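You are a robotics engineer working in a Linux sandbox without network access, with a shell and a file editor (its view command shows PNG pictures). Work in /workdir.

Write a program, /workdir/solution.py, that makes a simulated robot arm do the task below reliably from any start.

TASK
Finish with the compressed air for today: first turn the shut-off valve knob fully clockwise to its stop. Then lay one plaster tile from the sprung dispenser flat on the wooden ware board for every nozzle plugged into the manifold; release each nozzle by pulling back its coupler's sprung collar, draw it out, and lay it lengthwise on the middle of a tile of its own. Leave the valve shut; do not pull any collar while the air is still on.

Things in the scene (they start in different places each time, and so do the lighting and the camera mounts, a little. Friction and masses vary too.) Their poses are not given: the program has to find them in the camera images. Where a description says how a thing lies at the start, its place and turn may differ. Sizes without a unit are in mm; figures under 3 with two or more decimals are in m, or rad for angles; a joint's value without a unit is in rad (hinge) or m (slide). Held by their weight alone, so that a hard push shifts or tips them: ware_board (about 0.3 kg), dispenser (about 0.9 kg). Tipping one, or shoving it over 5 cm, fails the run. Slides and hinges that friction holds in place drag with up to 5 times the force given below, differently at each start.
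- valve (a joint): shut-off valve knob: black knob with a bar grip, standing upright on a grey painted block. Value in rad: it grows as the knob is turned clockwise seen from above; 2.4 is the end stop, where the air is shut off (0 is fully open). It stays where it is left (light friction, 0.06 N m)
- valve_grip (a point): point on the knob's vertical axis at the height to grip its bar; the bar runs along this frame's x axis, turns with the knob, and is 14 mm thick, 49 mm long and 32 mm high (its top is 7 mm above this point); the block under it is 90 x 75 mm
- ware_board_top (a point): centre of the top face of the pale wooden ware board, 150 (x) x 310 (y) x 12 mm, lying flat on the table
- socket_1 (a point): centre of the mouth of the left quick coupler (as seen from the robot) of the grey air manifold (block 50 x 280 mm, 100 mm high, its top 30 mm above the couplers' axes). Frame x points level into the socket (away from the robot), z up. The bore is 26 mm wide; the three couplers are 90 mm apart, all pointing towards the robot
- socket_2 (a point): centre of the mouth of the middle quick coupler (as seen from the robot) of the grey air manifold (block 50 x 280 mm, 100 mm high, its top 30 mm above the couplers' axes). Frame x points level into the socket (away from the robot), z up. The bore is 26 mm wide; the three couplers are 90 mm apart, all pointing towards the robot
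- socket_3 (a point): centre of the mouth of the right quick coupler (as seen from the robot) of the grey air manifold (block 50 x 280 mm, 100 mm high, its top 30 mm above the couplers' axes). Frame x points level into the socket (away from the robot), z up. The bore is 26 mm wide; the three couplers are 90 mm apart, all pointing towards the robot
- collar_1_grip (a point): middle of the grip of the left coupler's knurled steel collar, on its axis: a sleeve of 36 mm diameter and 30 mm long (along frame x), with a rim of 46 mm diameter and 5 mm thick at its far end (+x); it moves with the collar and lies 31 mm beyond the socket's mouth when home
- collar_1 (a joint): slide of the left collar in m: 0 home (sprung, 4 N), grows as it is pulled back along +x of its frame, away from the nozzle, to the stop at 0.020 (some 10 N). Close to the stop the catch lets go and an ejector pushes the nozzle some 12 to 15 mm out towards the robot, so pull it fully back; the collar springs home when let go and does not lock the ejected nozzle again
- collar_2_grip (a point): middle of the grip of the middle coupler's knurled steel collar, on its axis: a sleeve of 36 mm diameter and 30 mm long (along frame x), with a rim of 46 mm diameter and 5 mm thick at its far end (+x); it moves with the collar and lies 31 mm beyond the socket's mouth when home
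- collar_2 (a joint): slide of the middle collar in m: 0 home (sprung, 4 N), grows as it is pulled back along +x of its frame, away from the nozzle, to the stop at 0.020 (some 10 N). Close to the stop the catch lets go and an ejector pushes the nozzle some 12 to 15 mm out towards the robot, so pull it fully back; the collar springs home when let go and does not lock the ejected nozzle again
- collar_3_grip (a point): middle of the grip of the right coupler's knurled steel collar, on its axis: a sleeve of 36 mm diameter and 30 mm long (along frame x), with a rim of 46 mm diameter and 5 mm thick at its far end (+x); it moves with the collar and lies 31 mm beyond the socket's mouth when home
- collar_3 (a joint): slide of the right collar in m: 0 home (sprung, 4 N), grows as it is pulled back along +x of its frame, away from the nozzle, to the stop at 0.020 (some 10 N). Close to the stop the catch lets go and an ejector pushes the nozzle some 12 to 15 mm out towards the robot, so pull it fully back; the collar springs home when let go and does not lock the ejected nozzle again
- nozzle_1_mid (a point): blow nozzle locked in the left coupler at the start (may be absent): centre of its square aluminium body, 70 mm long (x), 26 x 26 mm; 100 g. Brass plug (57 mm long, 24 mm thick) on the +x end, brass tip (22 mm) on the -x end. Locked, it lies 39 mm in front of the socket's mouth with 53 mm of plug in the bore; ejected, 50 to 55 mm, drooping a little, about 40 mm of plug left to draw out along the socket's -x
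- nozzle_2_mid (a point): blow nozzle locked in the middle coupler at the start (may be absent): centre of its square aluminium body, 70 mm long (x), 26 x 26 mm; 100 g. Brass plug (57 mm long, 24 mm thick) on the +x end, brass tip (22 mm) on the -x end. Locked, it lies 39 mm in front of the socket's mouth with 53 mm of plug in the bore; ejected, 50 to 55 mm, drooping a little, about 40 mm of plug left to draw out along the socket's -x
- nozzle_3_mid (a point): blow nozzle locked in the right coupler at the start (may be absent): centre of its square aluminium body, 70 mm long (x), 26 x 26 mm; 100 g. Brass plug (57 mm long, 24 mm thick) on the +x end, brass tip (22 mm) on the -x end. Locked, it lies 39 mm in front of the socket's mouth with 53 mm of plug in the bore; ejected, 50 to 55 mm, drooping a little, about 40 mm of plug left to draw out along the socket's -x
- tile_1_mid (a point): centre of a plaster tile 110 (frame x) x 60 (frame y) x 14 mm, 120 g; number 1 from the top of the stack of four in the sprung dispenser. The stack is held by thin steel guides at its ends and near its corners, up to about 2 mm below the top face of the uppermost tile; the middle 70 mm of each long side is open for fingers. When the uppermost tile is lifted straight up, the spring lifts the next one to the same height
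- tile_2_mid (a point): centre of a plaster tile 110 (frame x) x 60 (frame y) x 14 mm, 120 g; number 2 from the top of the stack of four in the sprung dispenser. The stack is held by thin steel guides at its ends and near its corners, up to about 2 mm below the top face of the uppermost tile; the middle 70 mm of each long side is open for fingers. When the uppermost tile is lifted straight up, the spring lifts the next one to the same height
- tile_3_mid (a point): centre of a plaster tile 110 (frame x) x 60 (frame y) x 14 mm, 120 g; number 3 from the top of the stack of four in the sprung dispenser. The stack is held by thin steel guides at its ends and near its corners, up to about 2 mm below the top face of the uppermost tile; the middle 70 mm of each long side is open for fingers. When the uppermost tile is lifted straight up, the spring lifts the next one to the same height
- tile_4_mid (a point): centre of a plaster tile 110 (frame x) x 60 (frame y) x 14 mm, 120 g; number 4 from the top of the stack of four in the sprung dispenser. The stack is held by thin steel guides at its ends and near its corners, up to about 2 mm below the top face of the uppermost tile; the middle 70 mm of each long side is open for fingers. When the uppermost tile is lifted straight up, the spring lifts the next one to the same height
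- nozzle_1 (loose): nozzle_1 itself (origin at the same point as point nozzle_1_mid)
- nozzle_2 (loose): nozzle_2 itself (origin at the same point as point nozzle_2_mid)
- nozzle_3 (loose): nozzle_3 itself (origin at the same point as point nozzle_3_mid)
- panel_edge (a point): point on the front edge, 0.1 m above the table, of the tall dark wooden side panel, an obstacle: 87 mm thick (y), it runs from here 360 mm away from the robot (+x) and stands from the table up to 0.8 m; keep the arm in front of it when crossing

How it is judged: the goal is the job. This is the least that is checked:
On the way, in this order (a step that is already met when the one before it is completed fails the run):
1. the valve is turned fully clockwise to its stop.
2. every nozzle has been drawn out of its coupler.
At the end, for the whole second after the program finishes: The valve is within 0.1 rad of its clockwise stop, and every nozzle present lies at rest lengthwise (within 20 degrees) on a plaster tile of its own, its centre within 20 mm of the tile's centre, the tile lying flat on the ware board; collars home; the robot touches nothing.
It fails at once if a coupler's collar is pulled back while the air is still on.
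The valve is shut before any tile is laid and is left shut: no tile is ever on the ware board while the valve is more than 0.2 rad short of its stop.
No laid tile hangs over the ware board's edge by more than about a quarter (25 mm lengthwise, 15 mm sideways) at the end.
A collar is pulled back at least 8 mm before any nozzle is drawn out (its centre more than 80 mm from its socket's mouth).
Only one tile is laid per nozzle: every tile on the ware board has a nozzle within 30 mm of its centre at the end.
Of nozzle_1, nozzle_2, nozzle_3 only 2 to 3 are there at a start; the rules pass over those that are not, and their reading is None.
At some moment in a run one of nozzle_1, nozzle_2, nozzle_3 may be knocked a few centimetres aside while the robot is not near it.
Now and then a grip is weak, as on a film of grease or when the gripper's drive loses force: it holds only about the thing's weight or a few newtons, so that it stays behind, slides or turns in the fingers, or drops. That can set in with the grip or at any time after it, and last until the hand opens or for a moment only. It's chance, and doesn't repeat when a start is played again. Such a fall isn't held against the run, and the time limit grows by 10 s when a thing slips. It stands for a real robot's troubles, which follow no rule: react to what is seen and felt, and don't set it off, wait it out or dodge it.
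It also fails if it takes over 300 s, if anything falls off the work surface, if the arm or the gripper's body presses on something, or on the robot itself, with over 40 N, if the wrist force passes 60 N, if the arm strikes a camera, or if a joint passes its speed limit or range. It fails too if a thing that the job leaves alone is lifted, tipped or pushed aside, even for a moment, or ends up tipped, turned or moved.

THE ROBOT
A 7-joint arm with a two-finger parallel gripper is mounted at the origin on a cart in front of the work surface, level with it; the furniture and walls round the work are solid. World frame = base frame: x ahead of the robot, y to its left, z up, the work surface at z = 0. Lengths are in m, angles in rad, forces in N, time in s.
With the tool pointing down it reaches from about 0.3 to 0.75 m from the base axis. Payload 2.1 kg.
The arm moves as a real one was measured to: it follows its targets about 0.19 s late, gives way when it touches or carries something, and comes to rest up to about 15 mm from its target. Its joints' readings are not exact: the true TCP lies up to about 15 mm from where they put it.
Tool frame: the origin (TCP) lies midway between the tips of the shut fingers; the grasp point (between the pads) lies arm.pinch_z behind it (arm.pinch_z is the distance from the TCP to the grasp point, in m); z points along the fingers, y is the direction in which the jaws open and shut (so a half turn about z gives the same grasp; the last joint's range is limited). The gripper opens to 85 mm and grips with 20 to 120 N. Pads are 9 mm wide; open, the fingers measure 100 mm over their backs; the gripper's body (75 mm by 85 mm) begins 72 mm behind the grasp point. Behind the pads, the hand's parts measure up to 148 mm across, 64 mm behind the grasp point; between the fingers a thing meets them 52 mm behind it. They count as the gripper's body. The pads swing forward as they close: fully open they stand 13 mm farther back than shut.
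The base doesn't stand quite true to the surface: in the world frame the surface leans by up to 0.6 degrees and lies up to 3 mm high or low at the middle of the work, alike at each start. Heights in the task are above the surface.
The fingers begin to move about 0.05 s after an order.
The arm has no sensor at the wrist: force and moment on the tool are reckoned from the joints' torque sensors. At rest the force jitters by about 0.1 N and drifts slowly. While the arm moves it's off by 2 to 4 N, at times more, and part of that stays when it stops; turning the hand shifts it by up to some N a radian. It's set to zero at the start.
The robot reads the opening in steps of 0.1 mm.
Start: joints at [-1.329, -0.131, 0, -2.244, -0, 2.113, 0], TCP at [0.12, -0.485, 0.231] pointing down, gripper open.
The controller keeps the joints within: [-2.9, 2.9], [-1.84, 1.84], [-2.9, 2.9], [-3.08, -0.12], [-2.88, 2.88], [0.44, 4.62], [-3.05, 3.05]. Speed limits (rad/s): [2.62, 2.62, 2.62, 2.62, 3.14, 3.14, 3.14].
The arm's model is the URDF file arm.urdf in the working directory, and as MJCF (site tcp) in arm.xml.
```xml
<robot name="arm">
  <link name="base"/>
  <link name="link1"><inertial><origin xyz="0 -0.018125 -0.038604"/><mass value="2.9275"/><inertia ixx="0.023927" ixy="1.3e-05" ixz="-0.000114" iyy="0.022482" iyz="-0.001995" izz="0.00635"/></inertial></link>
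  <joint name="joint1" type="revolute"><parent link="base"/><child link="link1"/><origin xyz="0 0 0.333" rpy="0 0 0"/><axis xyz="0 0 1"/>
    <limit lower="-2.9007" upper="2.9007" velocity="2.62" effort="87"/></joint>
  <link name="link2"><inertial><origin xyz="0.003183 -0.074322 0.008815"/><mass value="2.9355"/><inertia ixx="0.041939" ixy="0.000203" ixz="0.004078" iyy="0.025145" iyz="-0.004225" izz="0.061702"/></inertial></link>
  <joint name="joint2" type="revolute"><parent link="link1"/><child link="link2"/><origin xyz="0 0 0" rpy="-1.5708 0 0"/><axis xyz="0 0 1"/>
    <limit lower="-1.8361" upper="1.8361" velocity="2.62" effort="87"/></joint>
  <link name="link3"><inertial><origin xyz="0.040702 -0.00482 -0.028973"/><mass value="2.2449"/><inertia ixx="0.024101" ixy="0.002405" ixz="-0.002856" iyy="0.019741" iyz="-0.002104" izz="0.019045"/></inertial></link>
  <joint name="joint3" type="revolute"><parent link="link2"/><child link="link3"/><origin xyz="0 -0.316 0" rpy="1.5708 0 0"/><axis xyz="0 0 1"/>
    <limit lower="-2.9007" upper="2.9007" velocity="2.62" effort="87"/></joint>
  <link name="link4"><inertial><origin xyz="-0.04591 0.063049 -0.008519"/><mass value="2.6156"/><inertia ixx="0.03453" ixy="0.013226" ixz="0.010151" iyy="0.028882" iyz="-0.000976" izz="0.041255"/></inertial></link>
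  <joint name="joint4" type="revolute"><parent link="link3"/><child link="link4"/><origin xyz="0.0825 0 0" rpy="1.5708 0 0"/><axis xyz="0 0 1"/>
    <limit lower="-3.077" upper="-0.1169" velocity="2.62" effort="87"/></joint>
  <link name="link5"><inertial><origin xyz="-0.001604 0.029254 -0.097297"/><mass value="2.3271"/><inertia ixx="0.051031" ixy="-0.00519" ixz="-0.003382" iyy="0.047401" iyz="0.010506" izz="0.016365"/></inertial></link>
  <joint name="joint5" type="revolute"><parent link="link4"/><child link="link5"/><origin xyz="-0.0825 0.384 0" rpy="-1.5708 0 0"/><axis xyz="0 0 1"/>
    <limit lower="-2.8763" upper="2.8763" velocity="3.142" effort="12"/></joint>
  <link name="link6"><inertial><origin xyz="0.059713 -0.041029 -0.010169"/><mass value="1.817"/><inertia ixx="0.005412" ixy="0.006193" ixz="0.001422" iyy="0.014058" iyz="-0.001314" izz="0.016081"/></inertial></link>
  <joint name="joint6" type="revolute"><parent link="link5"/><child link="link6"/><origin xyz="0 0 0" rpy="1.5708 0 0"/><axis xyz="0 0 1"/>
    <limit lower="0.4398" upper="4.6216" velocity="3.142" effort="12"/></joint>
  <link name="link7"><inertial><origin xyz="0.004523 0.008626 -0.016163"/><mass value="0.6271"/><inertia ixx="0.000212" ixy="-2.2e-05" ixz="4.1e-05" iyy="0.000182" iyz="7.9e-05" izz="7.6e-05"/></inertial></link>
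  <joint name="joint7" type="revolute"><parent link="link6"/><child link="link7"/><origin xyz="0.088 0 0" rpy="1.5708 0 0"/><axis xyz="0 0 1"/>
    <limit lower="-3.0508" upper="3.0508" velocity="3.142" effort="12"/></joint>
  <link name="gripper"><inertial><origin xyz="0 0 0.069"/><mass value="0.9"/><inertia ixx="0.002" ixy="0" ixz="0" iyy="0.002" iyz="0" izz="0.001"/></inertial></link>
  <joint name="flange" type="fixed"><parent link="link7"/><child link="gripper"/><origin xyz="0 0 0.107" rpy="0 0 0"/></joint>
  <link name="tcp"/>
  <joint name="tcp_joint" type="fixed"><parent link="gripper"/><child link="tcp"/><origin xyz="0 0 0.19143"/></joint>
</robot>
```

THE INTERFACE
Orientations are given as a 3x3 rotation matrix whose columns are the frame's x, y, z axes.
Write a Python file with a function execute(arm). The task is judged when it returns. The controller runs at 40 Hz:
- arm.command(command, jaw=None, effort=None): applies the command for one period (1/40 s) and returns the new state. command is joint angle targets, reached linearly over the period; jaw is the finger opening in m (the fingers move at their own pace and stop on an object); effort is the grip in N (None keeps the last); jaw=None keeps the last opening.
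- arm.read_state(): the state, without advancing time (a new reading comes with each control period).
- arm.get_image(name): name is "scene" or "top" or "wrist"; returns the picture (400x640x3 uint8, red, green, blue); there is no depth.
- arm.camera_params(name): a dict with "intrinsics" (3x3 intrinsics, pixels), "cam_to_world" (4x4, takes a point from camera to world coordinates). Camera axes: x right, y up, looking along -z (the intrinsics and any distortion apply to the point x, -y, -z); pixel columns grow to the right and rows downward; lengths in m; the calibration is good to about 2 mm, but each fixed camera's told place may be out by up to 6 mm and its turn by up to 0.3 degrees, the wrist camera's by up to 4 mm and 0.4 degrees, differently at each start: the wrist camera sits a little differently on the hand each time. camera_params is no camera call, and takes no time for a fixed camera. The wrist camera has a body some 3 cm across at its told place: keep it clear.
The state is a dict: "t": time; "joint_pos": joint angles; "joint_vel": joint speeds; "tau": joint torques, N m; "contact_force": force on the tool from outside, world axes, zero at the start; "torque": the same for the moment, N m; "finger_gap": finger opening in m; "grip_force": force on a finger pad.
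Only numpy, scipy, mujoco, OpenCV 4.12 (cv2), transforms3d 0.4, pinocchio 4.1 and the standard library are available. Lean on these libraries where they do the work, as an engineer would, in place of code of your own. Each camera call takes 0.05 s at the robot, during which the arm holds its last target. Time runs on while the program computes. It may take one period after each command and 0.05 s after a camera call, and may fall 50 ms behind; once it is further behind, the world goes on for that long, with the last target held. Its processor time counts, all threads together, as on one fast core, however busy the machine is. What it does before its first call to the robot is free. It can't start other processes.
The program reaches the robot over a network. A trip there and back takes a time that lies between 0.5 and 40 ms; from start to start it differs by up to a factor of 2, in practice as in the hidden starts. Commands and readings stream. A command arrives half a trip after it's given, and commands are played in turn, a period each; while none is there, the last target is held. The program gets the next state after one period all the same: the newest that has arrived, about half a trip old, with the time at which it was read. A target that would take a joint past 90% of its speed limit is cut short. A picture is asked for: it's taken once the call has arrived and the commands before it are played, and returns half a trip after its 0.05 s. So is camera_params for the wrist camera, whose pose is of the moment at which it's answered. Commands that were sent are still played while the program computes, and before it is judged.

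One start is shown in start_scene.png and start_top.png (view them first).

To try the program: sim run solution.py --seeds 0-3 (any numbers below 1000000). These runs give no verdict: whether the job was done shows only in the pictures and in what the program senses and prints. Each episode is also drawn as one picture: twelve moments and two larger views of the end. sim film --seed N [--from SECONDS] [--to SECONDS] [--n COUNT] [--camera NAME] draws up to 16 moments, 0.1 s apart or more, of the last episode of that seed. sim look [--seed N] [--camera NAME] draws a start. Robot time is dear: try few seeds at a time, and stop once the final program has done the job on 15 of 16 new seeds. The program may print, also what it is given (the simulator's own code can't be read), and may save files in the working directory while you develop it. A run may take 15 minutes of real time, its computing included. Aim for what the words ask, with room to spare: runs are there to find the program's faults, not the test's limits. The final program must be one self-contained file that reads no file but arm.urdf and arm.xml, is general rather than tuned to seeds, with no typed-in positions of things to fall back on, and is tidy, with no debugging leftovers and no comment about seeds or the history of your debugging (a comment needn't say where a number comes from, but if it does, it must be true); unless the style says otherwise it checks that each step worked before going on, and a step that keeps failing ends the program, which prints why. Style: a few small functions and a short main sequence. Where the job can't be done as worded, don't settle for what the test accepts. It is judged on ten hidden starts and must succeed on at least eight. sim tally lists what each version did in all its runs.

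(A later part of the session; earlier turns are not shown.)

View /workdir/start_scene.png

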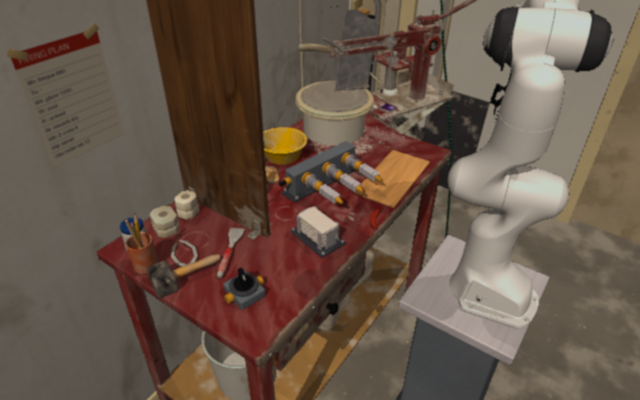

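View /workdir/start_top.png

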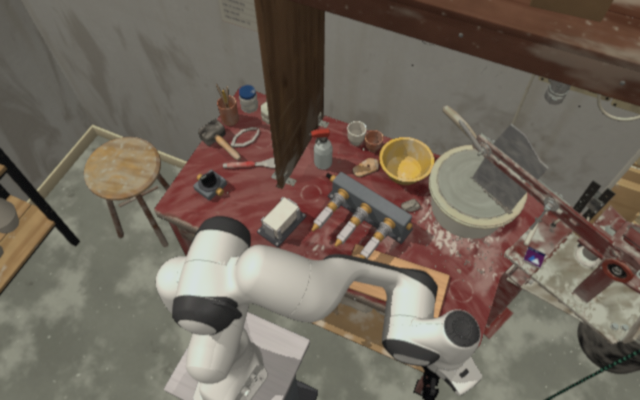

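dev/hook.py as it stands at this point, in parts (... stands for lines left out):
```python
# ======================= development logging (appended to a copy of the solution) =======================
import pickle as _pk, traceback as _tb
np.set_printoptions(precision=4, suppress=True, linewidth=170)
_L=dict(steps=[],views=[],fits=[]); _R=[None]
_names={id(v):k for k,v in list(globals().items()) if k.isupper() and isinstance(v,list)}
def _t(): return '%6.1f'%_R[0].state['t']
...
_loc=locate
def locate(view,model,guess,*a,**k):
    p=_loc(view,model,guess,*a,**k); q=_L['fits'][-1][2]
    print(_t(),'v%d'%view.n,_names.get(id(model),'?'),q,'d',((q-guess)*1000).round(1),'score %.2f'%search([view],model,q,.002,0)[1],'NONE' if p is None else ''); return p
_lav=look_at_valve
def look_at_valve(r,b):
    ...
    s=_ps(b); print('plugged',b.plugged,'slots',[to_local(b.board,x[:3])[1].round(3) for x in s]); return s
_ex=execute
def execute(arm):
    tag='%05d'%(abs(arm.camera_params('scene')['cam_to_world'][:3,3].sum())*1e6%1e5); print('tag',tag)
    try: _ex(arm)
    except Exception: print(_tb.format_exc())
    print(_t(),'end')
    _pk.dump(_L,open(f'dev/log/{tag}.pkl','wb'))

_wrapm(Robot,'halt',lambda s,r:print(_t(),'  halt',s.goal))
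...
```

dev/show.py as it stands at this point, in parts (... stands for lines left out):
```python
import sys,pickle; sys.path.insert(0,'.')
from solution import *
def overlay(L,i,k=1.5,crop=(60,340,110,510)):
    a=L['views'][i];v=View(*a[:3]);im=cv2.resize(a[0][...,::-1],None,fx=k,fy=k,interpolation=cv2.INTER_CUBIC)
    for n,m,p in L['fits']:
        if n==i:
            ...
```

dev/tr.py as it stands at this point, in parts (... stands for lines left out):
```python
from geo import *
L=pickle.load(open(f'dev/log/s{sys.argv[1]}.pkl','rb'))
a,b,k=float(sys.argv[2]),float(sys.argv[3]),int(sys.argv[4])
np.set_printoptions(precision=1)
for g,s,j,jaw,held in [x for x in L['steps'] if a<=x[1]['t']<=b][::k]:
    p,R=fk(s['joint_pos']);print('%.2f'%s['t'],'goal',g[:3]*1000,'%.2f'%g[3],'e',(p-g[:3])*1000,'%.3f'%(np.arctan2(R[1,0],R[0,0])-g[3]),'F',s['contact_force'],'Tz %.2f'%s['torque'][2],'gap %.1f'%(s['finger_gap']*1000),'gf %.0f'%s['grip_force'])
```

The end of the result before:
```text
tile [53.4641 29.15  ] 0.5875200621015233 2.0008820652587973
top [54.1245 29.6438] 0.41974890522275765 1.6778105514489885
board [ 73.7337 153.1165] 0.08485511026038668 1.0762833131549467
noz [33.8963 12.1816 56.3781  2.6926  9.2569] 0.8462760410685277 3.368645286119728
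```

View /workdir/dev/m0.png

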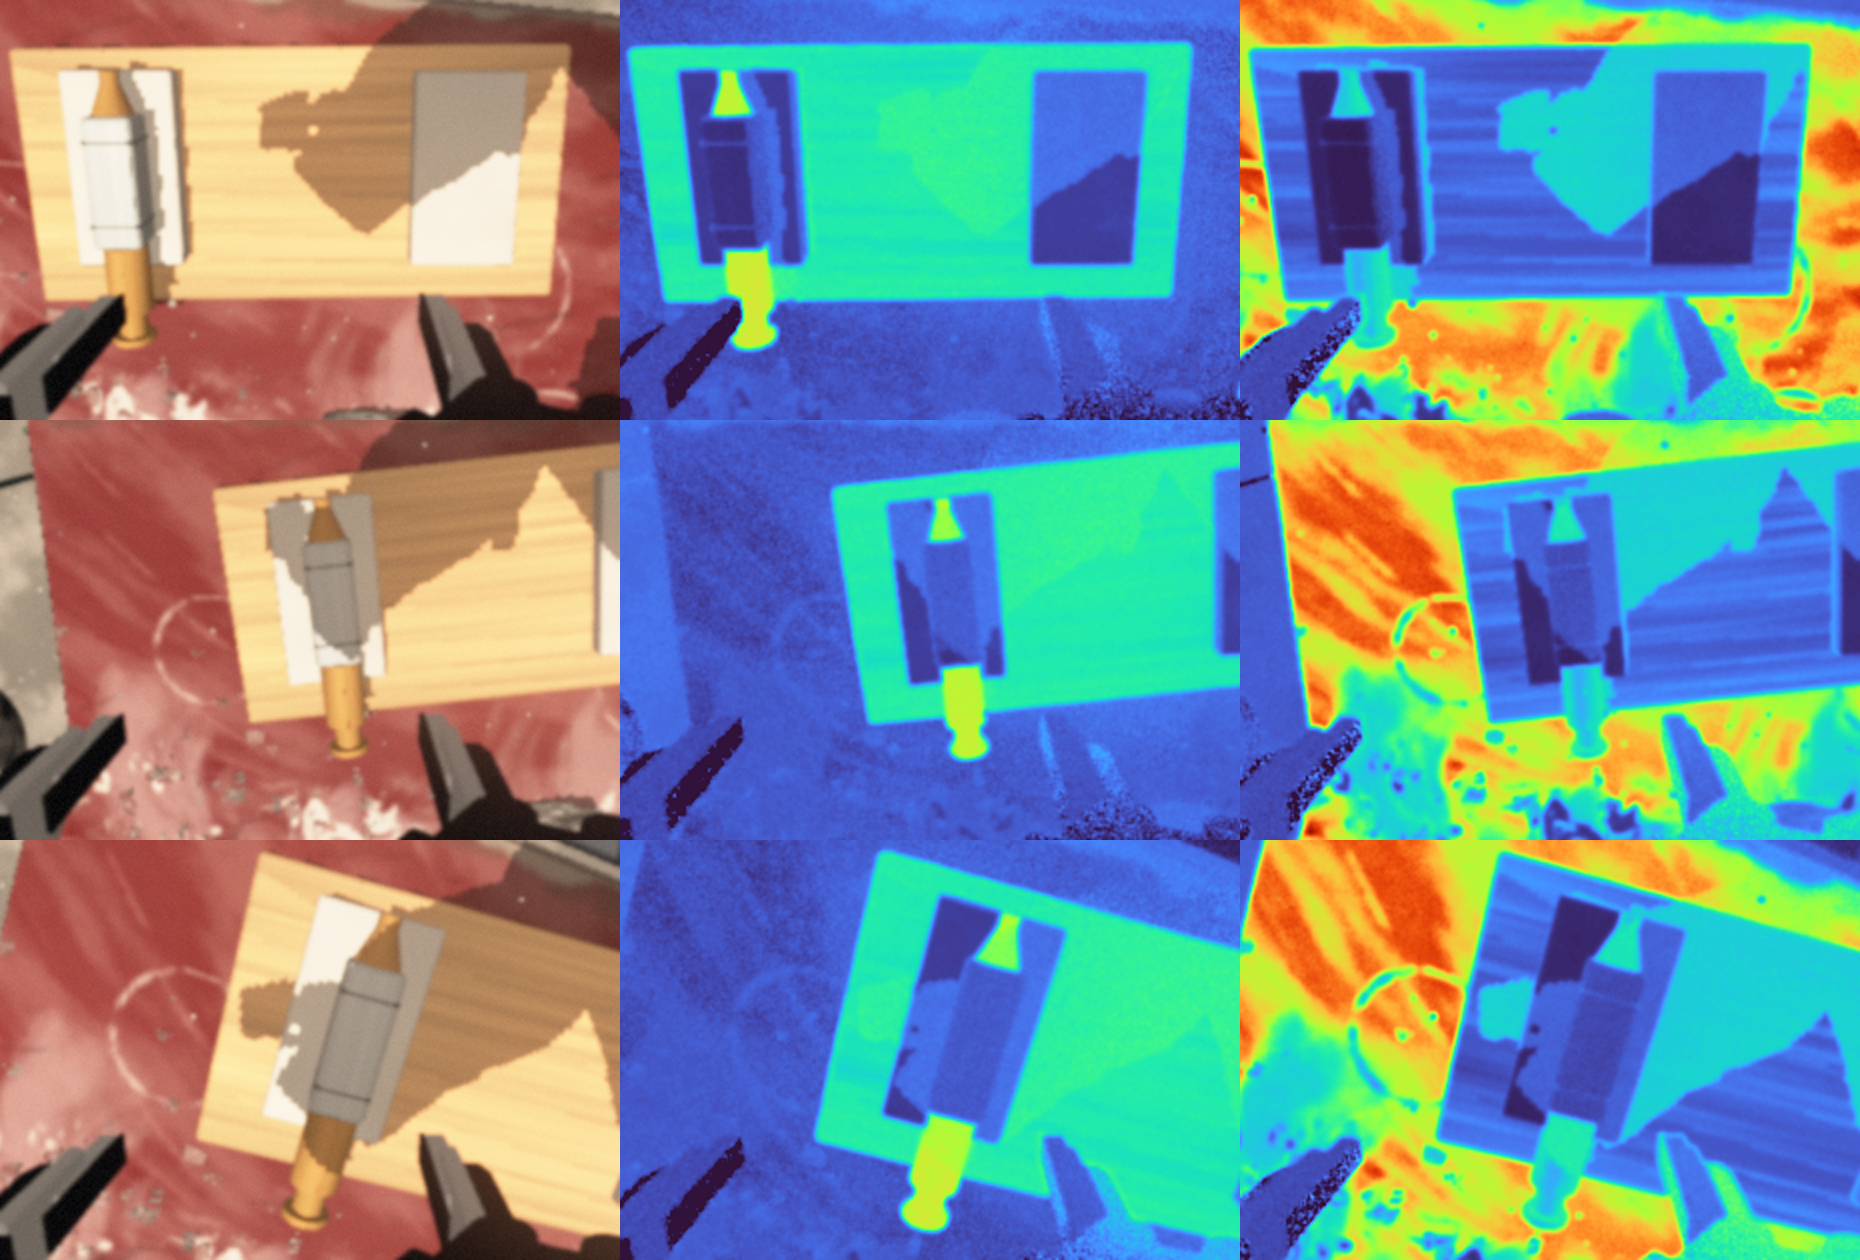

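```bash
cd /workdir; python - <<'E'
s=open('solution.py').read()
def rep(a,b):
    global s
    assert s.count(a)==1,a
    s=s.replace(a,b)
a=s.index('BOARD = [');b=s.index('COUPLER = [')
s=s[:a]+'''BOARD = [("wood", box((-73.8, 73.8), (-153.2, 153.2), (-12, 0)))]
TILE = [("grey", box((-53.6, 53.6), (-29.2, 29.2), (-14, 0)))]
TOP_TILE = [("pale", box((-54.1, 54.1), (-29.6, 29.6), (0,)))]
GUIDES = ([("pale", box(x, (-19, 19), (-2,))) for x in ((-60, -57), (57, 60))]
          + [("pale", box(x, y, (-2,))) for x in ((-54, -40), (40, 54)) for y in ((-35, -32), (32, 35))])
STACK = [("pale", box((-55, 55), (-30, 30), (-50, 0))), ("grey", box((-66, 66), (-44, 44), (-76, -68)))]
BODY = [("grey", box((-34, 34), (-12.2, 12.2), (-12.2, 12.2)))]
TIP = [("brass", rod(0, (-56.4, -35), (2.7, 9.3)))]
PLUG = [("brass", rod(0, (35, 91), (11.5, 11.5)))]
NOZZLE = BODY + TIP + PLUG
'''+s[b:]
s=s.replace('NOZZLE_FRONT','BODY + TIP')
rep('''# A model is a list of convex parts, each (colour, corner points); sizes are given in mm.''','''# A model is a list of convex parts, each (colour, corner points), with sizes in mm. Things with rounded
# edges look a little small: their sizes are set so that the heights seen agree with heights touched.''')
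a=s.index('VALVE = [');b=s.index('POINTER = [')
s=s[:a]+'''VALVE = [("grey", box((-44.3, 44.3), (-36.8, 36.8), (-77, -50))), ("dark", rod(2, (-48, -38), (26.6, 26.6))),
         ("brass", rod(1, (37, 53), (11, 11), (0, 0, -64))), ("brass", rod(1, (-53, -37), (11, 11), (0, 0, -64)))]
'''+s[b:]
rep('''def locate(view, model, guess, reach=0.035, turn=0.3, least=0.35):
    """The pose of the thing near the guess, or None if nothing there looks like it."""
    pose = refine(view, model, search([view], model, guess, reach, turn)[0])
    return pose if search([view], model, pose, 0.002, 0)[1] > least else None
''','''def locate(view, model, guess, reach=0.035, turn=0.3, marks=None):
    """The pose of the thing near the guess, or None. It is recognised by its marks, if given."""
    marks = marks or model
    pose = refine(view, model, search([view], marks, guess, reach, turn)[0])
    return pose if search([view], marks, pose, 0.002, 0)[1] > MATCH else None
''')
rep('TRIES = 4\n','TRIES = 4\nMATCH = 0.25  # the least template score that counts as seeing a thing\nREACH = 0.75\n')
import re
s=re.sub(r', least=[0-9.]+','',s)
rep('''        view = robot.look()
        rough = need(locate(view, TOP_TILE + GUIDES, bench.stack, turn=0.6), "top tile")
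        tile = bench.stack = facing_out(refine(view, TOP_TILE, rough))
''','''        tile = need(locate(robot.look(), TOP_TILE, bench.stack, turn=0.6, marks=TOP_TILE + GUIDES), "top tile")
        bench.stack = tile
''')
rep('locate(robot.look(), NOZZLE, offset(robot.goal, z=-NOZZLE_GRIP), turn=0.1)','locate(robot.look(), BODY + TIP, offset(robot.goal, z=-NOZZLE_GRIP), turn=0.1)')
rep('locate(view, NOZZLE, place, 0.02, np.pi)','locate(view, NOZZLE, place, 0.02, np.pi, TIP + PLUG)')
rep('brass=ramp(yellow, 0.2, 0.55)','brass=ramp(yellow, 0.25, 0.62)')
rep('= -0.018, -0.0135,','= -0.02, -0.0135,')
rep('''        """Pointing down, but leaning away from the panel as far as the hand needs."""
        away = self.goal[:2] - [max(self.goal[0], self.panel[0]), self.panel[1]]
        distance = np.linalg.norm(away)
        lean = max(self.HAND_ROOM - distance, 0) / 0.19 * np.array([-away[1], away[0], 0]) / distance
        return Rotation.from_rotvec(lean).as_matrix() @ spin(self.goal[3]) @ np.diag([1, -1, -1])
''','''        """Pointing down, but leaning as far as needed to keep the wrist off the panel and within reach."""
        xy = self.goal[:2]
        away = xy - [max(xy[0], self.panel[0]), self.panel[1]]
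        shift = away * max(self.HAND_ROOM / np.linalg.norm(away) - 1, 0) - xy * max(1 - REACH / np.linalg.norm(xy), 0)
        lean = Rotation.from_rotvec([-shift[1] / 0.19, shift[0] / 0.19, 0])
        return lean.as_matrix() @ spin(self.goal[3]) @ np.diag([1, -1, -1])
''')
a=s.index('def plan_slots');b=s.index('def find_stray')
s=s[:a]+'''def plan_slots(bench):
    """Places for the tiles' top faces, right to left: clear of the manifold, in reach and well apart."""
    count = len(bench.plugged)
    rows = [[offset(bench.board, -0.01, y, 0.014) for y in np.linspace(right, left, count)]
            for left in np.arange(0.115, -0.05, -0.005)
            for right in np.arange(left - 0.075 * (count - 1), -0.116, -0.005)]
    rows = [row for row in rows if clear_of_lanes(bench, row[-1], LANES, 0)]
    if not rows:
        raise Failure("the manifold leaves no room for the tiles on the board")

    def fault(row):
        too_far = max(np.linalg.norm(row[0][:2]) - REACH + 0.005, 0)
        return 10 * too_far + abs(np.linalg.norm(row[-1] - row[0]) - 0.2) - 0.1 * row[0][1]

    return min(rows, key=fault)


'''+s[b:]
open('solution.py','w').write(s)

h=open('dev/hook.py').read()
h=h.replace("_L=dict(steps=[],views=[],fits=[]); _R=[None]","""_F=[None]
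class _S(list):
    def __init__(s,k): s.k=k
    def append(s,x):
        list.append(s,x); _pk.dump((s.k,x),_F[0])
        if s.k!='steps' or len(s)%8==0: _F[0].flush()
_L={k:_S(k) for k in ('steps','views','fits')}; _R=[None]""")
h=h.replace("print('tag',tag)","print('tag',tag); _F[0]=open(f'dev/log/{tag}.pkl','wb')").replace("    _pk.dump(_L,open(f'dev/log/{tag}.pkl','wb'))","    _F[0].close()")
h=h.replace("search([view],model,q,.002,0)[1]","search([view],k.get('marks') or (a[2] if len(a)>2 else None) or model,q,.002,0)[1]").replace("_names.get(id(model),'?')","_names.get(id(model),'front')")
open('dev/hook.py','w').write(h)
t=open('dev/show.py').read()
t=t.replace("def overlay","""def load(seed):
    L=dict(steps=[],views=[],fits=[]);f=open(f'dev/log/s{seed}.pkl','rb')
    try:
        while 1:
            x=pickle.load(f)
            if isinstance(x,dict): return x
            L[x[0]].append(x[1])
    except Exception: return L
def overlay""").replace("L=pickle.load(open(f'dev/log/s{sys.argv[1]}.pkl','rb'))","L=load(sys.argv[1])").replace("View(*a[:3])","View(*a[:3])")
open('dev/show.py','w').write(t)
t=open('dev/tr.py').read().replace("L=pickle.load(open(f'dev/log/s{sys.argv[1]}.pkl','rb'))","from show import load\nL=load(sys.argv[1])").replace("fk(s['joint_pos'])","fk(s['joint_pos']+__import__('solution').Robot.READING_ERROR)");open('dev/tr.py','w').write(t)
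E
cat > dev/nostray.py <<'E'
_cb=check_board
def find_stray(*a): raise Failure('x')
def check_board(r,b):
    try: _cb(r,b)
    except (Failure,Mishap) as e: print('CHECK SAYS NO',e)
E
mv dev/log/s1.pkl dev/log/s1t.pkl; rm dev/log/s2.pkl
python - <<'E'
from solution import *
import pickle
L=pickle.load(open('dev/log/s1t.pkl','rb'))
V=lambda i:View(*L['views'][i][:3])
print(locate(V(5),VALVE,np.array([.44,.33,.074,-.3])),locate(V(7),TOP_TILE,np.array([.44,.16,.078,.1]),marks=TOP_TILE+GUIDES))
for i in (14,15,16): print(locate(V(i),TILE,np.array([.444,-.435,.032,.1])),locate(V(i),NOZZLE,np.array([.444,-.435,.045,.1]),.02,np.pi,TIP+PLUG))
print(locate(V(13),BODY+TIP,np.array([.415,-.05,.066,0])))
E
time dev/go.sh 6,7,16,19 dev/nostray.py | grep -v "fingers (0.0[1-9]"
```

```text
[ 0.43669429  0.33374147  0.07458924 -0.28474122] [0.44271375 0.16644005 0.08438192 0.14895751]
[ 0.44390102 -0.44646538  0.01532403  0.09719125] [ 0.44285058 -0.43438147  0.04880703  0.10213598]
[ 0.44328987 -0.4396778   0.03333392  0.09818755] [ 0.4440055  -0.43670709  0.04887403  0.10256815]
[ 0.44335203 -0.43960824  0.03235268  0.09666966] [ 0.44530389 -0.43661498  0.04511458  0.1068815 ]
[ 0.41554798 -0.05023585  0.06832345 -0.0255386 ]
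seed 6: ran (149.34 s, 2.58 s of it while the program computed)
  peaks (forces smoothed over 0.04 s; joint_speed as a share of its limit): {'wrist_N': 20.95, 'joint_speed': 0.57}
  printed:
    tag 57358
    mount [-1.3411  1.7123  5.5246]
    rough [0.6093 0.1622] [ 0.516   0.136   0.074  -0.1848] [0.464 0.38  0.078 0.462] [ 0.52 -0.02  0.07 -0.2 ] [ 0.452  -0.344   0.012  -0.0924]
       3.1 v3 BOARD [ 0.4468 -0.3307  0.0163 -0.1012] d [-5.2 13.3  4.3 -8.8] score 0.96 
       5.2 v4 COUPLERS [ 0.5185 -0.0154  0.0688 -0.2007] d [-1.5  4.6 -1.2 -0.7] score 0.61 
       5.2 v4 front [ 0.4613 -0.0944  0.0703 -0.2165] d [ 19.5  -2.8   1.5 -15.8] score 0.83 
       5.2 v4 front [ 0.479  -0.0067  0.0685 -0.2031] d [19.3 -3.2 -0.4 -2.4] score 0.85 
       5.2 v4 front [ 0.4971  0.0803  0.0693 -0.1968] d [19.4 -4.5  0.4  4. ] score 0.68 
    plugged [-0.09, 0.0, 0.09] slots [np.float64(-0.085), np.float64(0.015), np.float64(0.115)]
       8.6 v5 VALVE [ 0.5118  0.1515  0.0727 -0.1017] d [-4.2 15.5 -1.3 83.1] score 0.65 
       8.6 valve reading 2.695838144996473 short -1.0856081811173741
      14.4   fingers (0.0, 100) 9.8 err [-0.7 -0.1 -0.1 -0.1] z 0.0527 F [ 0.  -2.7  0.7]
      19.6   halt [0.5085 0.151  0.0527 0.5665]
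      22.5 v6 VALVE [ 0.51    0.1514  0.0761 -0.0974] d [-1.8 -0.1  3.3  4.4] score 0.71 
      22.5 valve reading 0.6418617994254521 short -0.002376382813194411
      25.3 v7 TOP_TILE [0.4543 0.4005 0.0725 0.476 ] d [-9.7 20.5 -5.5 14. ] score 0.78 
      28.0   fingers (0.0, 50) 57.0 err [-0.4  0.  -0.5  2.1] z 0.0585 F [-3.7 -1.4  0. ]
      36.4   halt [ 0.4287 -0.415   0.017  -0.1017]
      38.3 v8 TILE [ 0.4298 -0.4154  0.0293 -0.1063] d [ 1.5 -1.1 -1.1 -5.1] score 0.94 
      42.3 v9 TOP_TILE [0.4541 0.4004 0.0724 0.4739] d [-0.2 -0.  -0.1 -2.1] score 0.76 
      44.9   fingers (0.0, 50) 57.0 err [-0.  -0.4 -0.5  0.4] z 0.0584 F [-3.8 -1.6  0.1]
      52.9   halt [ 0.4388 -0.3153  0.0161 -0.102 ]
      54.9 v10 TILE [ 0.44   -0.3157  0.0281 -0.1031] d [ 1.6 -1.  -2.2 -1.9] score 0.93 
      58.5 v11 TOP_TILE [0.4542 0.4005 0.0725 0.4735] d [ 0.1  0.   0.1 -0.4] score 0.76 
      61.1   fingers (0.0, 50) 57.0 err [-0.1 -0.5 -0.6  0.6] z 0.0584 F [-3.9 -0.8 -0.1]
      68.7   halt [ 0.4488 -0.2156  0.0152 -0.102 ]
      70.6 v12 TILE [ 0.4497 -0.216   0.0277 -0.103 ] d [ 1.2 -0.8 -2.7 -1.8] score 0.92 
      72.1 v13 COUPLERS [ 0.5193 -0.0152  0.0682 -0.2012] d [ 0.8  0.2 -0.6 -0.5] score 0.63 
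      72.1 v13 front [ 0.4612 -0.0952  0.0684 -0.2019] d [18.7 -3.8  0.2 -0.7] score 0.87 
      75.3   fingers (0.0, 60) 32.4 err [-0.3  0.3 -0.  -1.2] z 0.0562 F [-4.2 -0.7 -2. ]
      80.5 v14 COUPLERS [ 0.5194 -0.015   0.0679 -0.2012] d [ 0.1  0.2 -0.3  0. ] score 0.61 
      80.5 v14 front [ 0.4469 -0.0925  0.0657 -0.2047] d [ 4.3 -1.3 -2.2 -3.6] score 0.88 
      83.8   fingers (0.0, 60) 23.6 err [ 0.2  0.2 -0.1 -1.2] z 0.0558 F [-3.3 -0.5  0.6]
      86.0 v15 front [ 0.3917 -0.0805  0.0683 -0.2155] d [ -0.2   0.1   3.4 -14.4] score 0.72 
      92.3   halt [ 0.4308 -0.416   0.034  -0.1082]
      95.3 v16 TILE [ 0.428  -0.4206  0.0159 -0.1066] d [ -1.8  -5.3 -13.4  -0.3] score 0.73 
      95.3 v16 TILE [ 0.4395 -0.3155  0.0297 -0.106 ] d [-0.5  0.2  1.6 -2.9] score 0.92 
      95.3 v16 TILE [ 0.45   -0.214   0.0301 -0.1034] d [ 0.2  2.   2.4 -0.3] score 0.92 
      95.3 v16 NOZZLE [ 0.4319 -0.4176  0.0402 -0.1034] d [ 4.   3.1 11.3  3.2] score 0.63 
    CHECK SAYS NO x
      97.6 v17 COUPLERS [ 0.5184 -0.0152  0.0694 -0.2013] d [-1.  -0.2  1.5 -0.1] score 0.59 
      97.6 v17 front [ 0.4789 -0.0069  0.0677 -0.2032] d [19.2 -3.7 -1.7 -1.9] score 0.88 
     100.5   fingers (0.0, 60) 32.2 err [-0.1  0.5 -0.  -0.1] z 0.0573 F [-3.   0.5 -1.1]
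     105.7 v18 COUPLERS [ 0.5185 -0.0152  0.0692 -0.2014] d [ 0.  -0.  -0.2 -0.1] score 0.58 
     105.7 v18 front [ 0.4646 -0.004   0.0652 -0.2039] d [ 5.  -0.8 -4.  -2.5] score 0.86 
     109.0   fingers (0.0, 60) 23.5 err [ 0.1  0.2 -0.1 -0.4] z 0.0571 F [-3.1 -0.4  0.3]
     111.3 v19 front [ 0.4085  0.0072  0.0678 -0.2066] d [-0.3 -0.2  1.6 -5.2] score 0.73 
     117.5   halt [ 0.4407 -0.3161  0.0349 -0.1076]
     120.2 v20 TILE [ 0.4284 -0.4208  0.0159 -0.1059] d [ 0.4 -0.2 -0.   0.7] score 0.73 
     120.2 v20 TILE [ 0.4394 -0.3156  0.0287 -0.104 ] d [-0.1 -0.1 -0.9  1.9] score 0.84 
     120.2 v20 TILE [ 0.45   -0.2141  0.0299 -0.1041] d [ 0.1 -0.1 -0.1 -0.7] score 0.93 
     120.2 v20 NOZZLE [ 0.4319 -0.4173  0.0415 -0.1038] d [ 3.5  3.5 12.6  2.1] score 0.63 
     120.2 v20 NOZZLE [ 0.4407 -0.3159  0.0466 -0.1112] d [ 1.3 -0.3  4.9 -7.1] score 0.61 
    CHECK SAYS NO x
     124.1 v21 COUPLERS [ 0.5176 -0.0144  0.0724 -0.1984] d [-0.9  0.9  3.2  3. ] score 0.56 
     124.1 v21 front [ 0.4965  0.0816  0.0689 -0.2007] d [20.  -4.1 -3.5 -2.3] score 0.83 
     127.9   fingers (0.0, 60) 32.1 err [ 0.1  0.7  0.5 -2.2] z 0.0609 F [-4.2 -1.1 -1.1]
     133.1 v22 COUPLERS [ 0.5176 -0.0143  0.0723 -0.1992] d [-0.   0.1 -0.1 -0.8] score 0.55 
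     133.1 v22 front [ 0.4823  0.0846  0.0657 -0.2053] d [ 5.7 -1.3 -6.6 -6.2] score 0.84 
     136.3   fingers (0.0, 60) 23.2 err [-0.   0.3 -0.1 -0.6] z 0.0604 F [-3.9 -1.7  0.1]
     138.7 v23 front [ 0.4258  0.0959  0.0667 -0.2171] d [  0.2  -0.6  -2.7 -18. ] score 0.72 
     144.6   halt [ 0.4512 -0.2147  0.0378 -0.1057]
     147.7 v24 TILE [ 0.4283 -0.4208  0.0162 -0.1063] d [-0.   0.   0.4 -0.4] score 0.73 
     147.7 v24 TILE [ 0.4395 -0.3156  0.029  -0.1052] d [ 0.1 -0.   0.2 -1.2] score 0.84 
     147.7 v24 TILE [ 0.45   -0.2143  0.0308 -0.1038] d [-0.  -0.2  0.9  0.3] score 0.86 
     147.7 v24 NOZZLE [ 0.4316 -0.4166  0.0433 -0.1056] d [ 3.3  4.2 14.   0.7] score 0.63 
     147.7 v24 NOZZLE [ 0.4405 -0.316   0.0469 -0.1119] d [ 1.1 -0.3  4.9 -6.7] score 0.61 
     147.7 v24 NOZZLE [ 0.4531 -0.2153  0.0418 -0.1287] d [  3.1  -1.   -2.  -25. ] score 0.58 
    CHECK SAYS NO x
     147.7 end
seed 7: ran (104.2 s, 1.9 s of it while the program computed)
  peaks (forces smoothed over 0.04 s; joint_speed as a share of its limit): {'wrist_N': 20.68, 'joint_speed': 0.54}
  printed:
    tag 76074
    mount [-1.3869 -0.5853  3.5198]
    rough [0.5943 0.1598] [0.524  0.26   0.074  0.6468] [ 0.472   0.12    0.078  -0.2772] [ 0.508 -0.132  0.07  -0.1  ] [ 0.444  -0.284   0.012   0.0924]
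       3.2 v3 BOARD [ 0.4479 -0.2841  0.0163  0.129 ] d [ 3.9 -0.1  4.3 36.6] score 0.90 
       4.9 v4 COUPLERS [ 0.5135 -0.1245  0.0733 -0.1078] d [ 5.5  7.5  3.3 -7.8] score 0.61 
       4.9 v4 front [ 0.4647 -0.2094  0.0691 -0.1224] d [ 20.5  -1.9  -4.2 -14.6] score 0.78 
       4.9 v4 front [ 0.4355 -0.1446  0.0754 -0.1579] d [-18.3 -26.6   2.1 -50.1] score 0.05 NONE
       4.9 v4 front [ 0.4836 -0.0313  0.0693 -0.0985] d [20.  -2.8 -4.   9.3] score 0.85 
    plugged [-0.09, 0.09] slots [np.float64(-0.115), np.float64(-0.04)]
       9.4 v5 VALVE [0.5242 0.2771 0.0748 0.5289] d [   0.2   17.1    0.8 -117.9] score 0.57 
       9.4 valve reading 2.917965359105504 short -1.4941433936970556
      12.7   fingers (0.0, 100) 9.5 err [-0.5 -0.3 -0.  -0.7] z 0.0548 F [-0.8  2.5 -0.7]
      17.0   halt [ 0.5231  0.2764  0.0547 -1.9713]
      21.2 v6 VALVE [0.5239 0.2767 0.0756 0.5309] d [-0.3 -0.5  0.8  2. ] score 0.53 
      21.2 valve reading 1.271249352505282 short -0.0012335610917251216
      24.3 v7 TOP_TILE [ 0.4704  0.1258  0.0748 -0.2809] d [-1.6  5.8 -3.2 -3.7] score 0.69 
      27.0   fingers (0.0, 50) 56.9 err [-0.1  0.1 -0.4  1.2] z 0.0609 F [-0.3  0.5 -0.2]
      35.0   halt [ 0.4535 -0.4004  0.018   0.1288]
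      37.0 v8 TILE [ 0.4541 -0.3998  0.0317  0.1262] d [ 1.4 -0.3  1.4 -2.8] score 0.95 
      40.5 v9 TOP_TILE [ 0.4704  0.1259  0.0745 -0.2799] d [ 0.   0.1 -0.2  1. ] score 0.69 
      43.2   fingers (0.0, 50) 56.9 err [-0.2  0.1 -0.4  0.5] z 0.0607 F [-2.3  0.7  0.3]
      50.9   halt [ 0.4437 -0.3259  0.0172  0.1288]
      52.8 v10 TILE [ 0.4444 -0.3254  0.0307  0.1274] d [ 1.3 -0.3  0.4 -1.6] score 0.95 
      54.4 v11 COUPLERS [ 0.5154 -0.1242  0.0707 -0.1187] d [  1.9   0.3  -2.6 -10.9] score 0.61 
      54.4 v11 front [ 0.4652 -0.2096  0.0711 -0.1199] d [20.  -3.2  0.4 -1.2] score 0.78 
      57.9   fingers (0.0, 60) 32.2 err [-0.4 -0.  -0.1  0.4] z 0.0586 F [-1.6  0.3 -1. ]
      63.1 v12 COUPLERS [ 0.5154 -0.1243  0.0708 -0.1175] d [-0.  -0.1  0.1  1.3] score 0.61 
      63.1 v12 front [ 0.4507 -0.208   0.0682 -0.12  ] d [ 5.4 -1.4 -2.6 -2.5] score 0.78 
      66.5   fingers (0.0, 60) 23.5 err [ 0.2  0.2 -0.1 -0.7] z 0.0587 F [-2.   0.4 -1. ]
      68.8 v13 front [ 0.393  -0.1996  0.07   -0.1421] d [ -0.9   0.8   2.1 -24.7] score 0.66 
      74.6   halt [ 0.456  -0.4005  0.0358  0.1255]
      77.8 v14 TILE [ 0.4542 -0.4034  0.0252  0.1282] d [ 0.  -3.6 -6.5  2. ] score 0.80 
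      77.8 v14 TILE [ 0.4444 -0.3256  0.03    0.126 ] d [-0.  -0.2 -0.7 -1.4] score 0.93 
      77.8 v14 NOZZLE [ 0.4587 -0.4055  0.0397  0.1696] d [ 4.5 -2.1  1.5 41.4] score 0.31 
      79.9 v15 COUPLERS [ 0.5135 -0.1236  0.0734 -0.1001] d [-1.9  0.7  2.6 17.4] score 0.62 
      79.9 v15 front [ 0.4829 -0.0303  0.0696 -0.1046] d [20.1 -2.2 -3.8 -4.6] score 0.83 
      82.8   fingers (0.0, 60) 32.0 err [-0.2 -0.7 -0.  -1.7] z 0.0614 F [-0.8 -1.1 -0.7]
      88.1 v16 COUPLERS [ 0.5147 -0.1236  0.0734 -0.1015] d [ 1.2 -0.   0.  -1.4] score 0.60 
      88.1 v16 front [ 0.4689 -0.0289  0.0668 -0.1068] d [ 4.8 -0.9 -6.6 -5.3] score 0.86 
      91.4   fingers (0.0, 60) 23.2 err [ 0.3 -0.6  0.   0.7] z 0.0614 F [-1.9  0.8  0.6]
      93.7 v17 front [ 0.4111 -0.0236  0.068  -0.1169] d [ -1.6  -0.3  -2.4 -15.4] score 0.62 
      99.7   halt [ 0.4468 -0.3264  0.0392  0.1256]
     102.7 v18 TILE [ 0.4544 -0.4036  0.0247  0.129 ] d [ 0.2 -0.2 -0.5  0.8] score 0.80 
     102.7 v18 TILE [ 0.4445 -0.3263  0.0273  0.127 ] d [ 0.1 -0.6 -2.7  1. ] score 0.84 
     102.7 v18 NOZZLE [ 0.4576 -0.4021  0.0408  0.1098] d [  3.2   1.5   3.1 -19.1] score 0.38 
     102.7 v18 NOZZLE [ 0.4484 -0.3274  0.0394  0.1479] d [ 3.8 -1.1 -0.9 20.9] score 0.60 
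     102.7 end
seed 16: ran (45.93 s, 1.26 s of it while the program computed)
  peaks (forces smoothed over 0.04 s; joint_speed as a share of its limit): {'wrist_N': 6.77, 'joint_speed': 0.58}
  printed:
    tag 95295
    mount [-2.9756 -0.1882  4.7594]
    rough [0.605  0.1593] [0.412 0.328 0.074 0.   ] [0.452  0.2    0.078  0.5544] [ 0.484  0.     0.07  -0.3  ] [ 0.508 -0.4    0.012  0.   ]
       3.3 v3 BOARD [ 0.5147 -0.3923  0.0161  0.0427] d [ 6.7  7.7  4.1 42.7] score 0.94 
       5.7 v4 COUPLERS [ 0.4878  0.0047  0.0721 -0.3048] d [ 3.8  4.7  2.1 -4.8] score 0.60 
       5.7 v4 front [ 0.423  -0.0683  0.0693 -0.3154] d [ 19.4  -5.2  -2.8 -10.7] score 0.85 
       5.7 v4 front [ 0.4136 -0.01    0.0729 -0.1965] d [-16.9 -32.7   0.7 108.3] score 0.03 NONE
       5.7 v4 front [ 0.477   0.1022  0.068  -0.301 ] d [19.4 -6.4 -4.1  3.8] score 0.81 
    plugged [-0.09, 0.09] slots [np.float64(-0.085), np.float64(0.115)]
       8.9 v5 VALVE [0.4041 0.3478 0.0715 0.0001] d [-7.9 19.8 -2.5  0.1] score 0.67 
       8.9 valve reading 2.8271630127693355 short -1.0561218010878886
      14.3   fingers (0.0, 100) 9.8 err [-0.4 -0.8 -0.2 -1.4] z 0.0513 F [-1.8  2.4 -1.2]
      19.6   halt [0.4    0.3459 0.0513 0.6311]
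      22.7 v6 VALVE [0.4046 0.347  0.0708 0.0028] d [ 0.5 -0.8 -0.7  2.7] score 0.72 
      22.7 valve reading 0.7487164488215436 short 0.004346760833541907
      24.5 v7 TOP_TILE [0.4444 0.2154 0.0847 0.5759] d [-7.6 15.4  6.7 21.5] score 0.59 
      27.5   fingers (0.0, 50) 0.0 err [ 2.9 -0.6  2.8 -2.2] z 0.0741 F [1.7 1.2 2.7]
    lay tile: the fingers closed to 0 mm on a thing 60 mm wide
      29.9 v8 TOP_TILE [0.4386 0.2144 0.0862 0.5737] d [-5.8 -1.   1.5 -2.1] score 0.59 
      32.9   fingers (0.0, 50) 0.0 err [ 1.6 -0.6  1.4 -0.8] z 0.0741 F [1.7 0.3 1.6]
    lay tile: the fingers closed to 0 mm on a thing 60 mm wide
      35.0 v9 TOP_TILE [0.4359 0.2178 0.0856 0.5774] d [-2.7  3.4 -0.6  3.6] score 0.60 
      37.9   fingers (0.0, 50) 0.0 err [ 2.2 -0.7  2.  -1.3] z 0.0741 F [2.1 0.5 1.7]
    lay tile: the fingers closed to 0 mm on a thing 60 mm wide
      40.3 v10 TOP_TILE [0.4356 0.2189 0.0853 0.5762] d [-0.3  1.1 -0.3 -1.2] score 0.61 
      43.2   fingers (0.0, 50) 0.0 err [ 2.4 -0.6  2.3 -1. ] z 0.0741 F [1.5 0.4 0.6]
    lay tile: the fingers closed to 0 mm on a thing 60 mm wide
    Stopped: 'lay tile' failed 4 times
      44.6 end
seed 19: ran (157.22 s, 2.25 s of it while the program computed)
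  peaks (forces smoothed over 0.04 s; joint_speed as a share of its limit): {'wrist_N': 20.51, 'joint_speed': 0.58}
  printed:
    tag 02481
    mount [-2.155  -1.5611  2.6223]
    rough [0.5951 0.1651] [ 0.508   0.196   0.074  -0.1848] [ 0.452   0.36    0.078  -0.1848] [ 0.476 -0.064  0.07  -0.2  ] [ 0.524 -0.432  0.012  0.   ]
       3.1 v3 BOARD [ 0.5238 -0.4377  0.0172 -0.0167] d [ -0.2  -5.7   5.2 -16.7] score 0.91 
       5.4 v4 COUPLERS [ 0.481  -0.062   0.0696 -0.1802] d [ 5.   2.  -0.4 19.8] score 0.55 
       5.4 v4 front [ 0.4254 -0.1412  0.0729 -0.188 ] d [19.6 -1.4  3.3 -7.8] score 0.76 
       5.4 v4 front [ 0.4412 -0.0541  0.0709 -0.1796] d [19.3 -2.9  1.3  0.6] score 0.74 
       5.4 v4 front [ 0.4573  0.0333  0.0707 -0.1797] d [19.3 -4.   1.1  0.5] score 0.79 
    plugged [-0.09, 0.0, 0.09] slots [np.float64(-0.085), np.float64(0.015), np.float64(0.115)]
       9.3 v5 VALVE [ 0.507   0.2074  0.0782 -0.1394] d [-1.  11.4  4.2 45.4] score 0.60 
       9.3 valve reading 2.492022642178276 short -1.2518075167605804
      14.7   fingers (0.0, 100) 9.0 err [-0.2  0.7 -0.1  0.5] z 0.0581 F [-0.1  1.5 -2.2]
      19.6   halt [0.5087 0.2083 0.0582 0.5126]
      22.6 v6 VALVE [ 0.5067  0.2075  0.0777 -0.1359] d [-0.2  0.1 -0.5  3.4] score 0.63 
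      22.6 valve reading 0.6076728492355629 short 0.002016230324427326
      25.2 v7 TOP_TILE [ 0.4494  0.3702  0.073  -0.1333] d [-2.6 10.2 -5.  51.5] score 0.75 
      28.7   fingers (0.0, 50) 57.0 err [ 0.  -0.3 -0.4 -0.1] z 0.0591 F [-0.5  0.3 -0.6]
      38.2   halt [ 0.5131 -0.5234  0.0186 -0.0173]
      40.1 v8 TILE [ 0.5132 -0.523   0.0323 -0.0136] d [ 0.8 -0.5  1.1  3. ] score 0.85 
      45.3 v9 TOP_TILE [ 0.4493  0.3701  0.0726 -0.133 ] d [-0.1 -0.2 -0.5  0.3] score 0.76 
      48.5   fingers (0.0, 50) 57.0 err [ 0.  -0.4 -0.5  0.7] z 0.0585 F [-0.6  0.3 -0.6]
      58.1   halt [ 0.5145 -0.4224  0.016  -0.0165]
      60.1 v10 TILE [ 0.5145 -0.4222  0.0312 -0.0167] d [ 0.5  0.3  0.  -0. ] score 0.86 
      64.9 v11 TOP_TILE [ 0.4491  0.37    0.0727 -0.133 ] d [-0.2 -0.   0.2  0.1] score 0.76 
      68.4   fingers (0.0, 50) 57.0 err [ 0.1 -0.4 -0.4  0.7] z 0.0588 F [-0.2 -0.1 -1.2]
      77.2   halt [ 0.5166 -0.3226  0.0164 -0.0161]
      79.2 v12 TILE [ 0.517  -0.3225  0.0297 -0.0172] d [ 1.3  0.  -1.5 -0.5] score 0.89 
      80.8 v13 COUPLERS [ 0.483  -0.0622  0.0697 -0.1921] d [  2.1  -0.2   0.  -11.9] score 0.64 
      80.8 v13 front [ 0.4256 -0.143   0.0708 -0.1841] d [18.6 -4.   1.2  8. ] score 0.84 
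      83.7   fingers (0.0, 60) 32.4 err [-0.   0.6  0.1 -1.2] z 0.0577 F [-0.3  1.3 -0.8]
      88.9 v14 COUPLERS [ 0.4825 -0.0615  0.0683 -0.1813] d [-0.5  0.7 -1.3 10.8] score 0.64 
      88.9 v14 front [ 0.4119 -0.1406  0.0683 -0.1848] d [ 4.7 -1.4 -0.  -3.5] score 0.85 
      92.3   fingers (0.0, 60) 23.6 err [ 0.5  0.1  0.1 -2.2] z 0.0564 F [-0.8  1.  -0.6]
      94.5 v15 front [ 0.356  -0.1291  0.0684 -0.2146] d [ -0.6   0.6   3.1 -33.3] score 0.51 
     101.2   halt [ 0.5148 -0.5233  0.0356 -0.0151]
     104.3 v16 TILE [ 0.5116 -0.5261  0.0246 -0.0157] d [-1.6 -3.  -7.7 -2.1] score 0.54 
     104.3 v16 TILE [ 0.5142 -0.4223  0.0333 -0.018 ] d [-0.3 -0.1  2.  -1.3] score 0.83 
     104.3 v16 TILE [ 0.5178 -0.3197  0.0218 -0.02  ] d [ 0.9  2.8 -8.  -2.9] score 0.81 
     104.3 v16 NOZZLE [ 0.5141 -0.5239  0.0431 -0.0378] d [  2.5   2.2   5.5 -22.1] score 0.39 
     106.8 v17 COUPLERS [ 0.481  -0.062   0.07   -0.1805] d [-1.5 -0.5  1.7  0.7] score 0.56 
     106.8 v17 front [ 0.4413 -0.0541  0.0708 -0.1801] d [19.4 -2.9  0.8  0.4] score 0.73 
     109.6   fingers (0.0, 60) 32.2 err [-0.   0.6 -0.1 -1.9] z 0.0579 F [-0.8  0.4 -2.9]
     114.9 v18 COUPLERS [ 0.4809 -0.0621  0.0697 -0.1783] d [-0.1 -0.  -0.3  2.3] score 0.55 
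     114.9 v18 front [ 0.4272 -0.0516  0.0685 -0.1812] d [ 5.3 -0.2 -1.3 -2.9] score 0.75 
     118.2   fingers (0.0, 60) 23.5 err [ 0.4 -0.3  0.1 -2.1] z 0.0579 F [-0.8  0.6  0.9]
     120.5 v19 front [ 0.3701 -0.0427  0.0678 -0.1911] d [ -1.   -0.1   1.  -12.8] score 0.57 
     127.1   halt [ 0.5158 -0.4226  0.0364 -0.0195]
     129.8 v20 TILE [ 0.5119 -0.5259  0.0252 -0.0162] d [ 0.4  0.2  0.5 -0.5] score 0.56 
     129.8 v20 TILE [ 0.5141 -0.4223  0.0335 -0.0173] d [-0.1 -0.   0.2  0.6] score 0.74 
     129.8 v20 TILE [ 0.5177 -0.3195  0.0214 -0.0207] d [-0.1  0.2 -0.3 -0.7] score 0.79 
     129.8 v20 NOZZLE [ 0.5142 -0.524   0.0431 -0.038 ] d [  2.2   2.    5.  -21.9] score 0.39 
     129.8 v20 NOZZLE [ 0.5148 -0.4224  0.0461 -0.0161] d [ 0.7 -0.  -0.4  1.2] score 0.56 
     132.7 v21 COUPLERS [ 0.4796 -0.0611  0.0713 -0.1819] d [-1.3  0.9  1.5 -3.6] score 0.48 
     132.7 v21 front [ 0.4566  0.0348  0.0706 -0.1803] d [19.7 -3.4 -0.7  1.6] score 0.60 
     135.5   fingers (0.0, 60) 32.1 err [ 0.   0.1  0.  -0.4] z 0.0593 F [ 1.5  1.8 -1. ]
     140.7 v22 COUPLERS [ 0.4797 -0.0618  0.0705 -0.1835] d [ 0.  -0.6 -0.8 -1.6] score 0.47 
     140.7 v22 front [ 0.4424  0.0374  0.069  -0.1814] d [ 5.3 -0.3 -1.5  2.2] score 0.60 
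     144.1   fingers (0.0, 60) 23.3 err [ 0.3  0.5  0.1 -0.3] z 0.0587 F [-1.4  1.  -0.8]
     146.3 v23 front [ 0.386   0.0473  0.0671 -0.2086] d [ -0.3  -0.3  -0.5 -25.1] score 0.61 
     152.6   halt [ 0.5184 -0.3198  0.0363 -0.0228]
     155.7 v24 TILE [ 0.5115 -0.5262  0.0241 -0.0158] d [-0.5 -0.3 -1.1  0.4] score 0.53 
     155.7 v24 TILE [ 0.5141 -0.4222  0.0334 -0.017 ] d [-0.   0.1 -0.1  0.3] score 0.74 
     155.7 v24 TILE [ 0.5179 -0.3191  0.02   -0.0192] d [ 0.1  0.4 -1.5  1.6] score 0.75 
     155.7 v24 NOZZLE [ 0.5142 -0.5241  0.0429 -0.0386] d [  2.7   2.1   5.8 -22.9] score 0.39 
     155.7 v24 NOZZLE [ 0.5146 -0.4224  0.0462 -0.0179] d [ 0.5 -0.1 -0.2 -0.9] score 0.55 
     155.7 v24 NOZZLE [ 0.5206 -0.32    0.0437 -0.046 ] d [  2.8  -0.9  10.8 -26.8] score 0.59 
    CHECK SAYS NO x
     155.7 end
seed 6 drawn, picture: /workdir/pics/film_34_6.png
seed 7 drawn, picture: /workdir/pics/film_34_7.png
seed 16 drawn, picture: /workdir/pics/film_34_16.png
seed 19 drawn, picture: /workdir/pics/film_34_19.png
4 run

real	5m48.818s
user	0m0.082s
sys	0m0.020s
```

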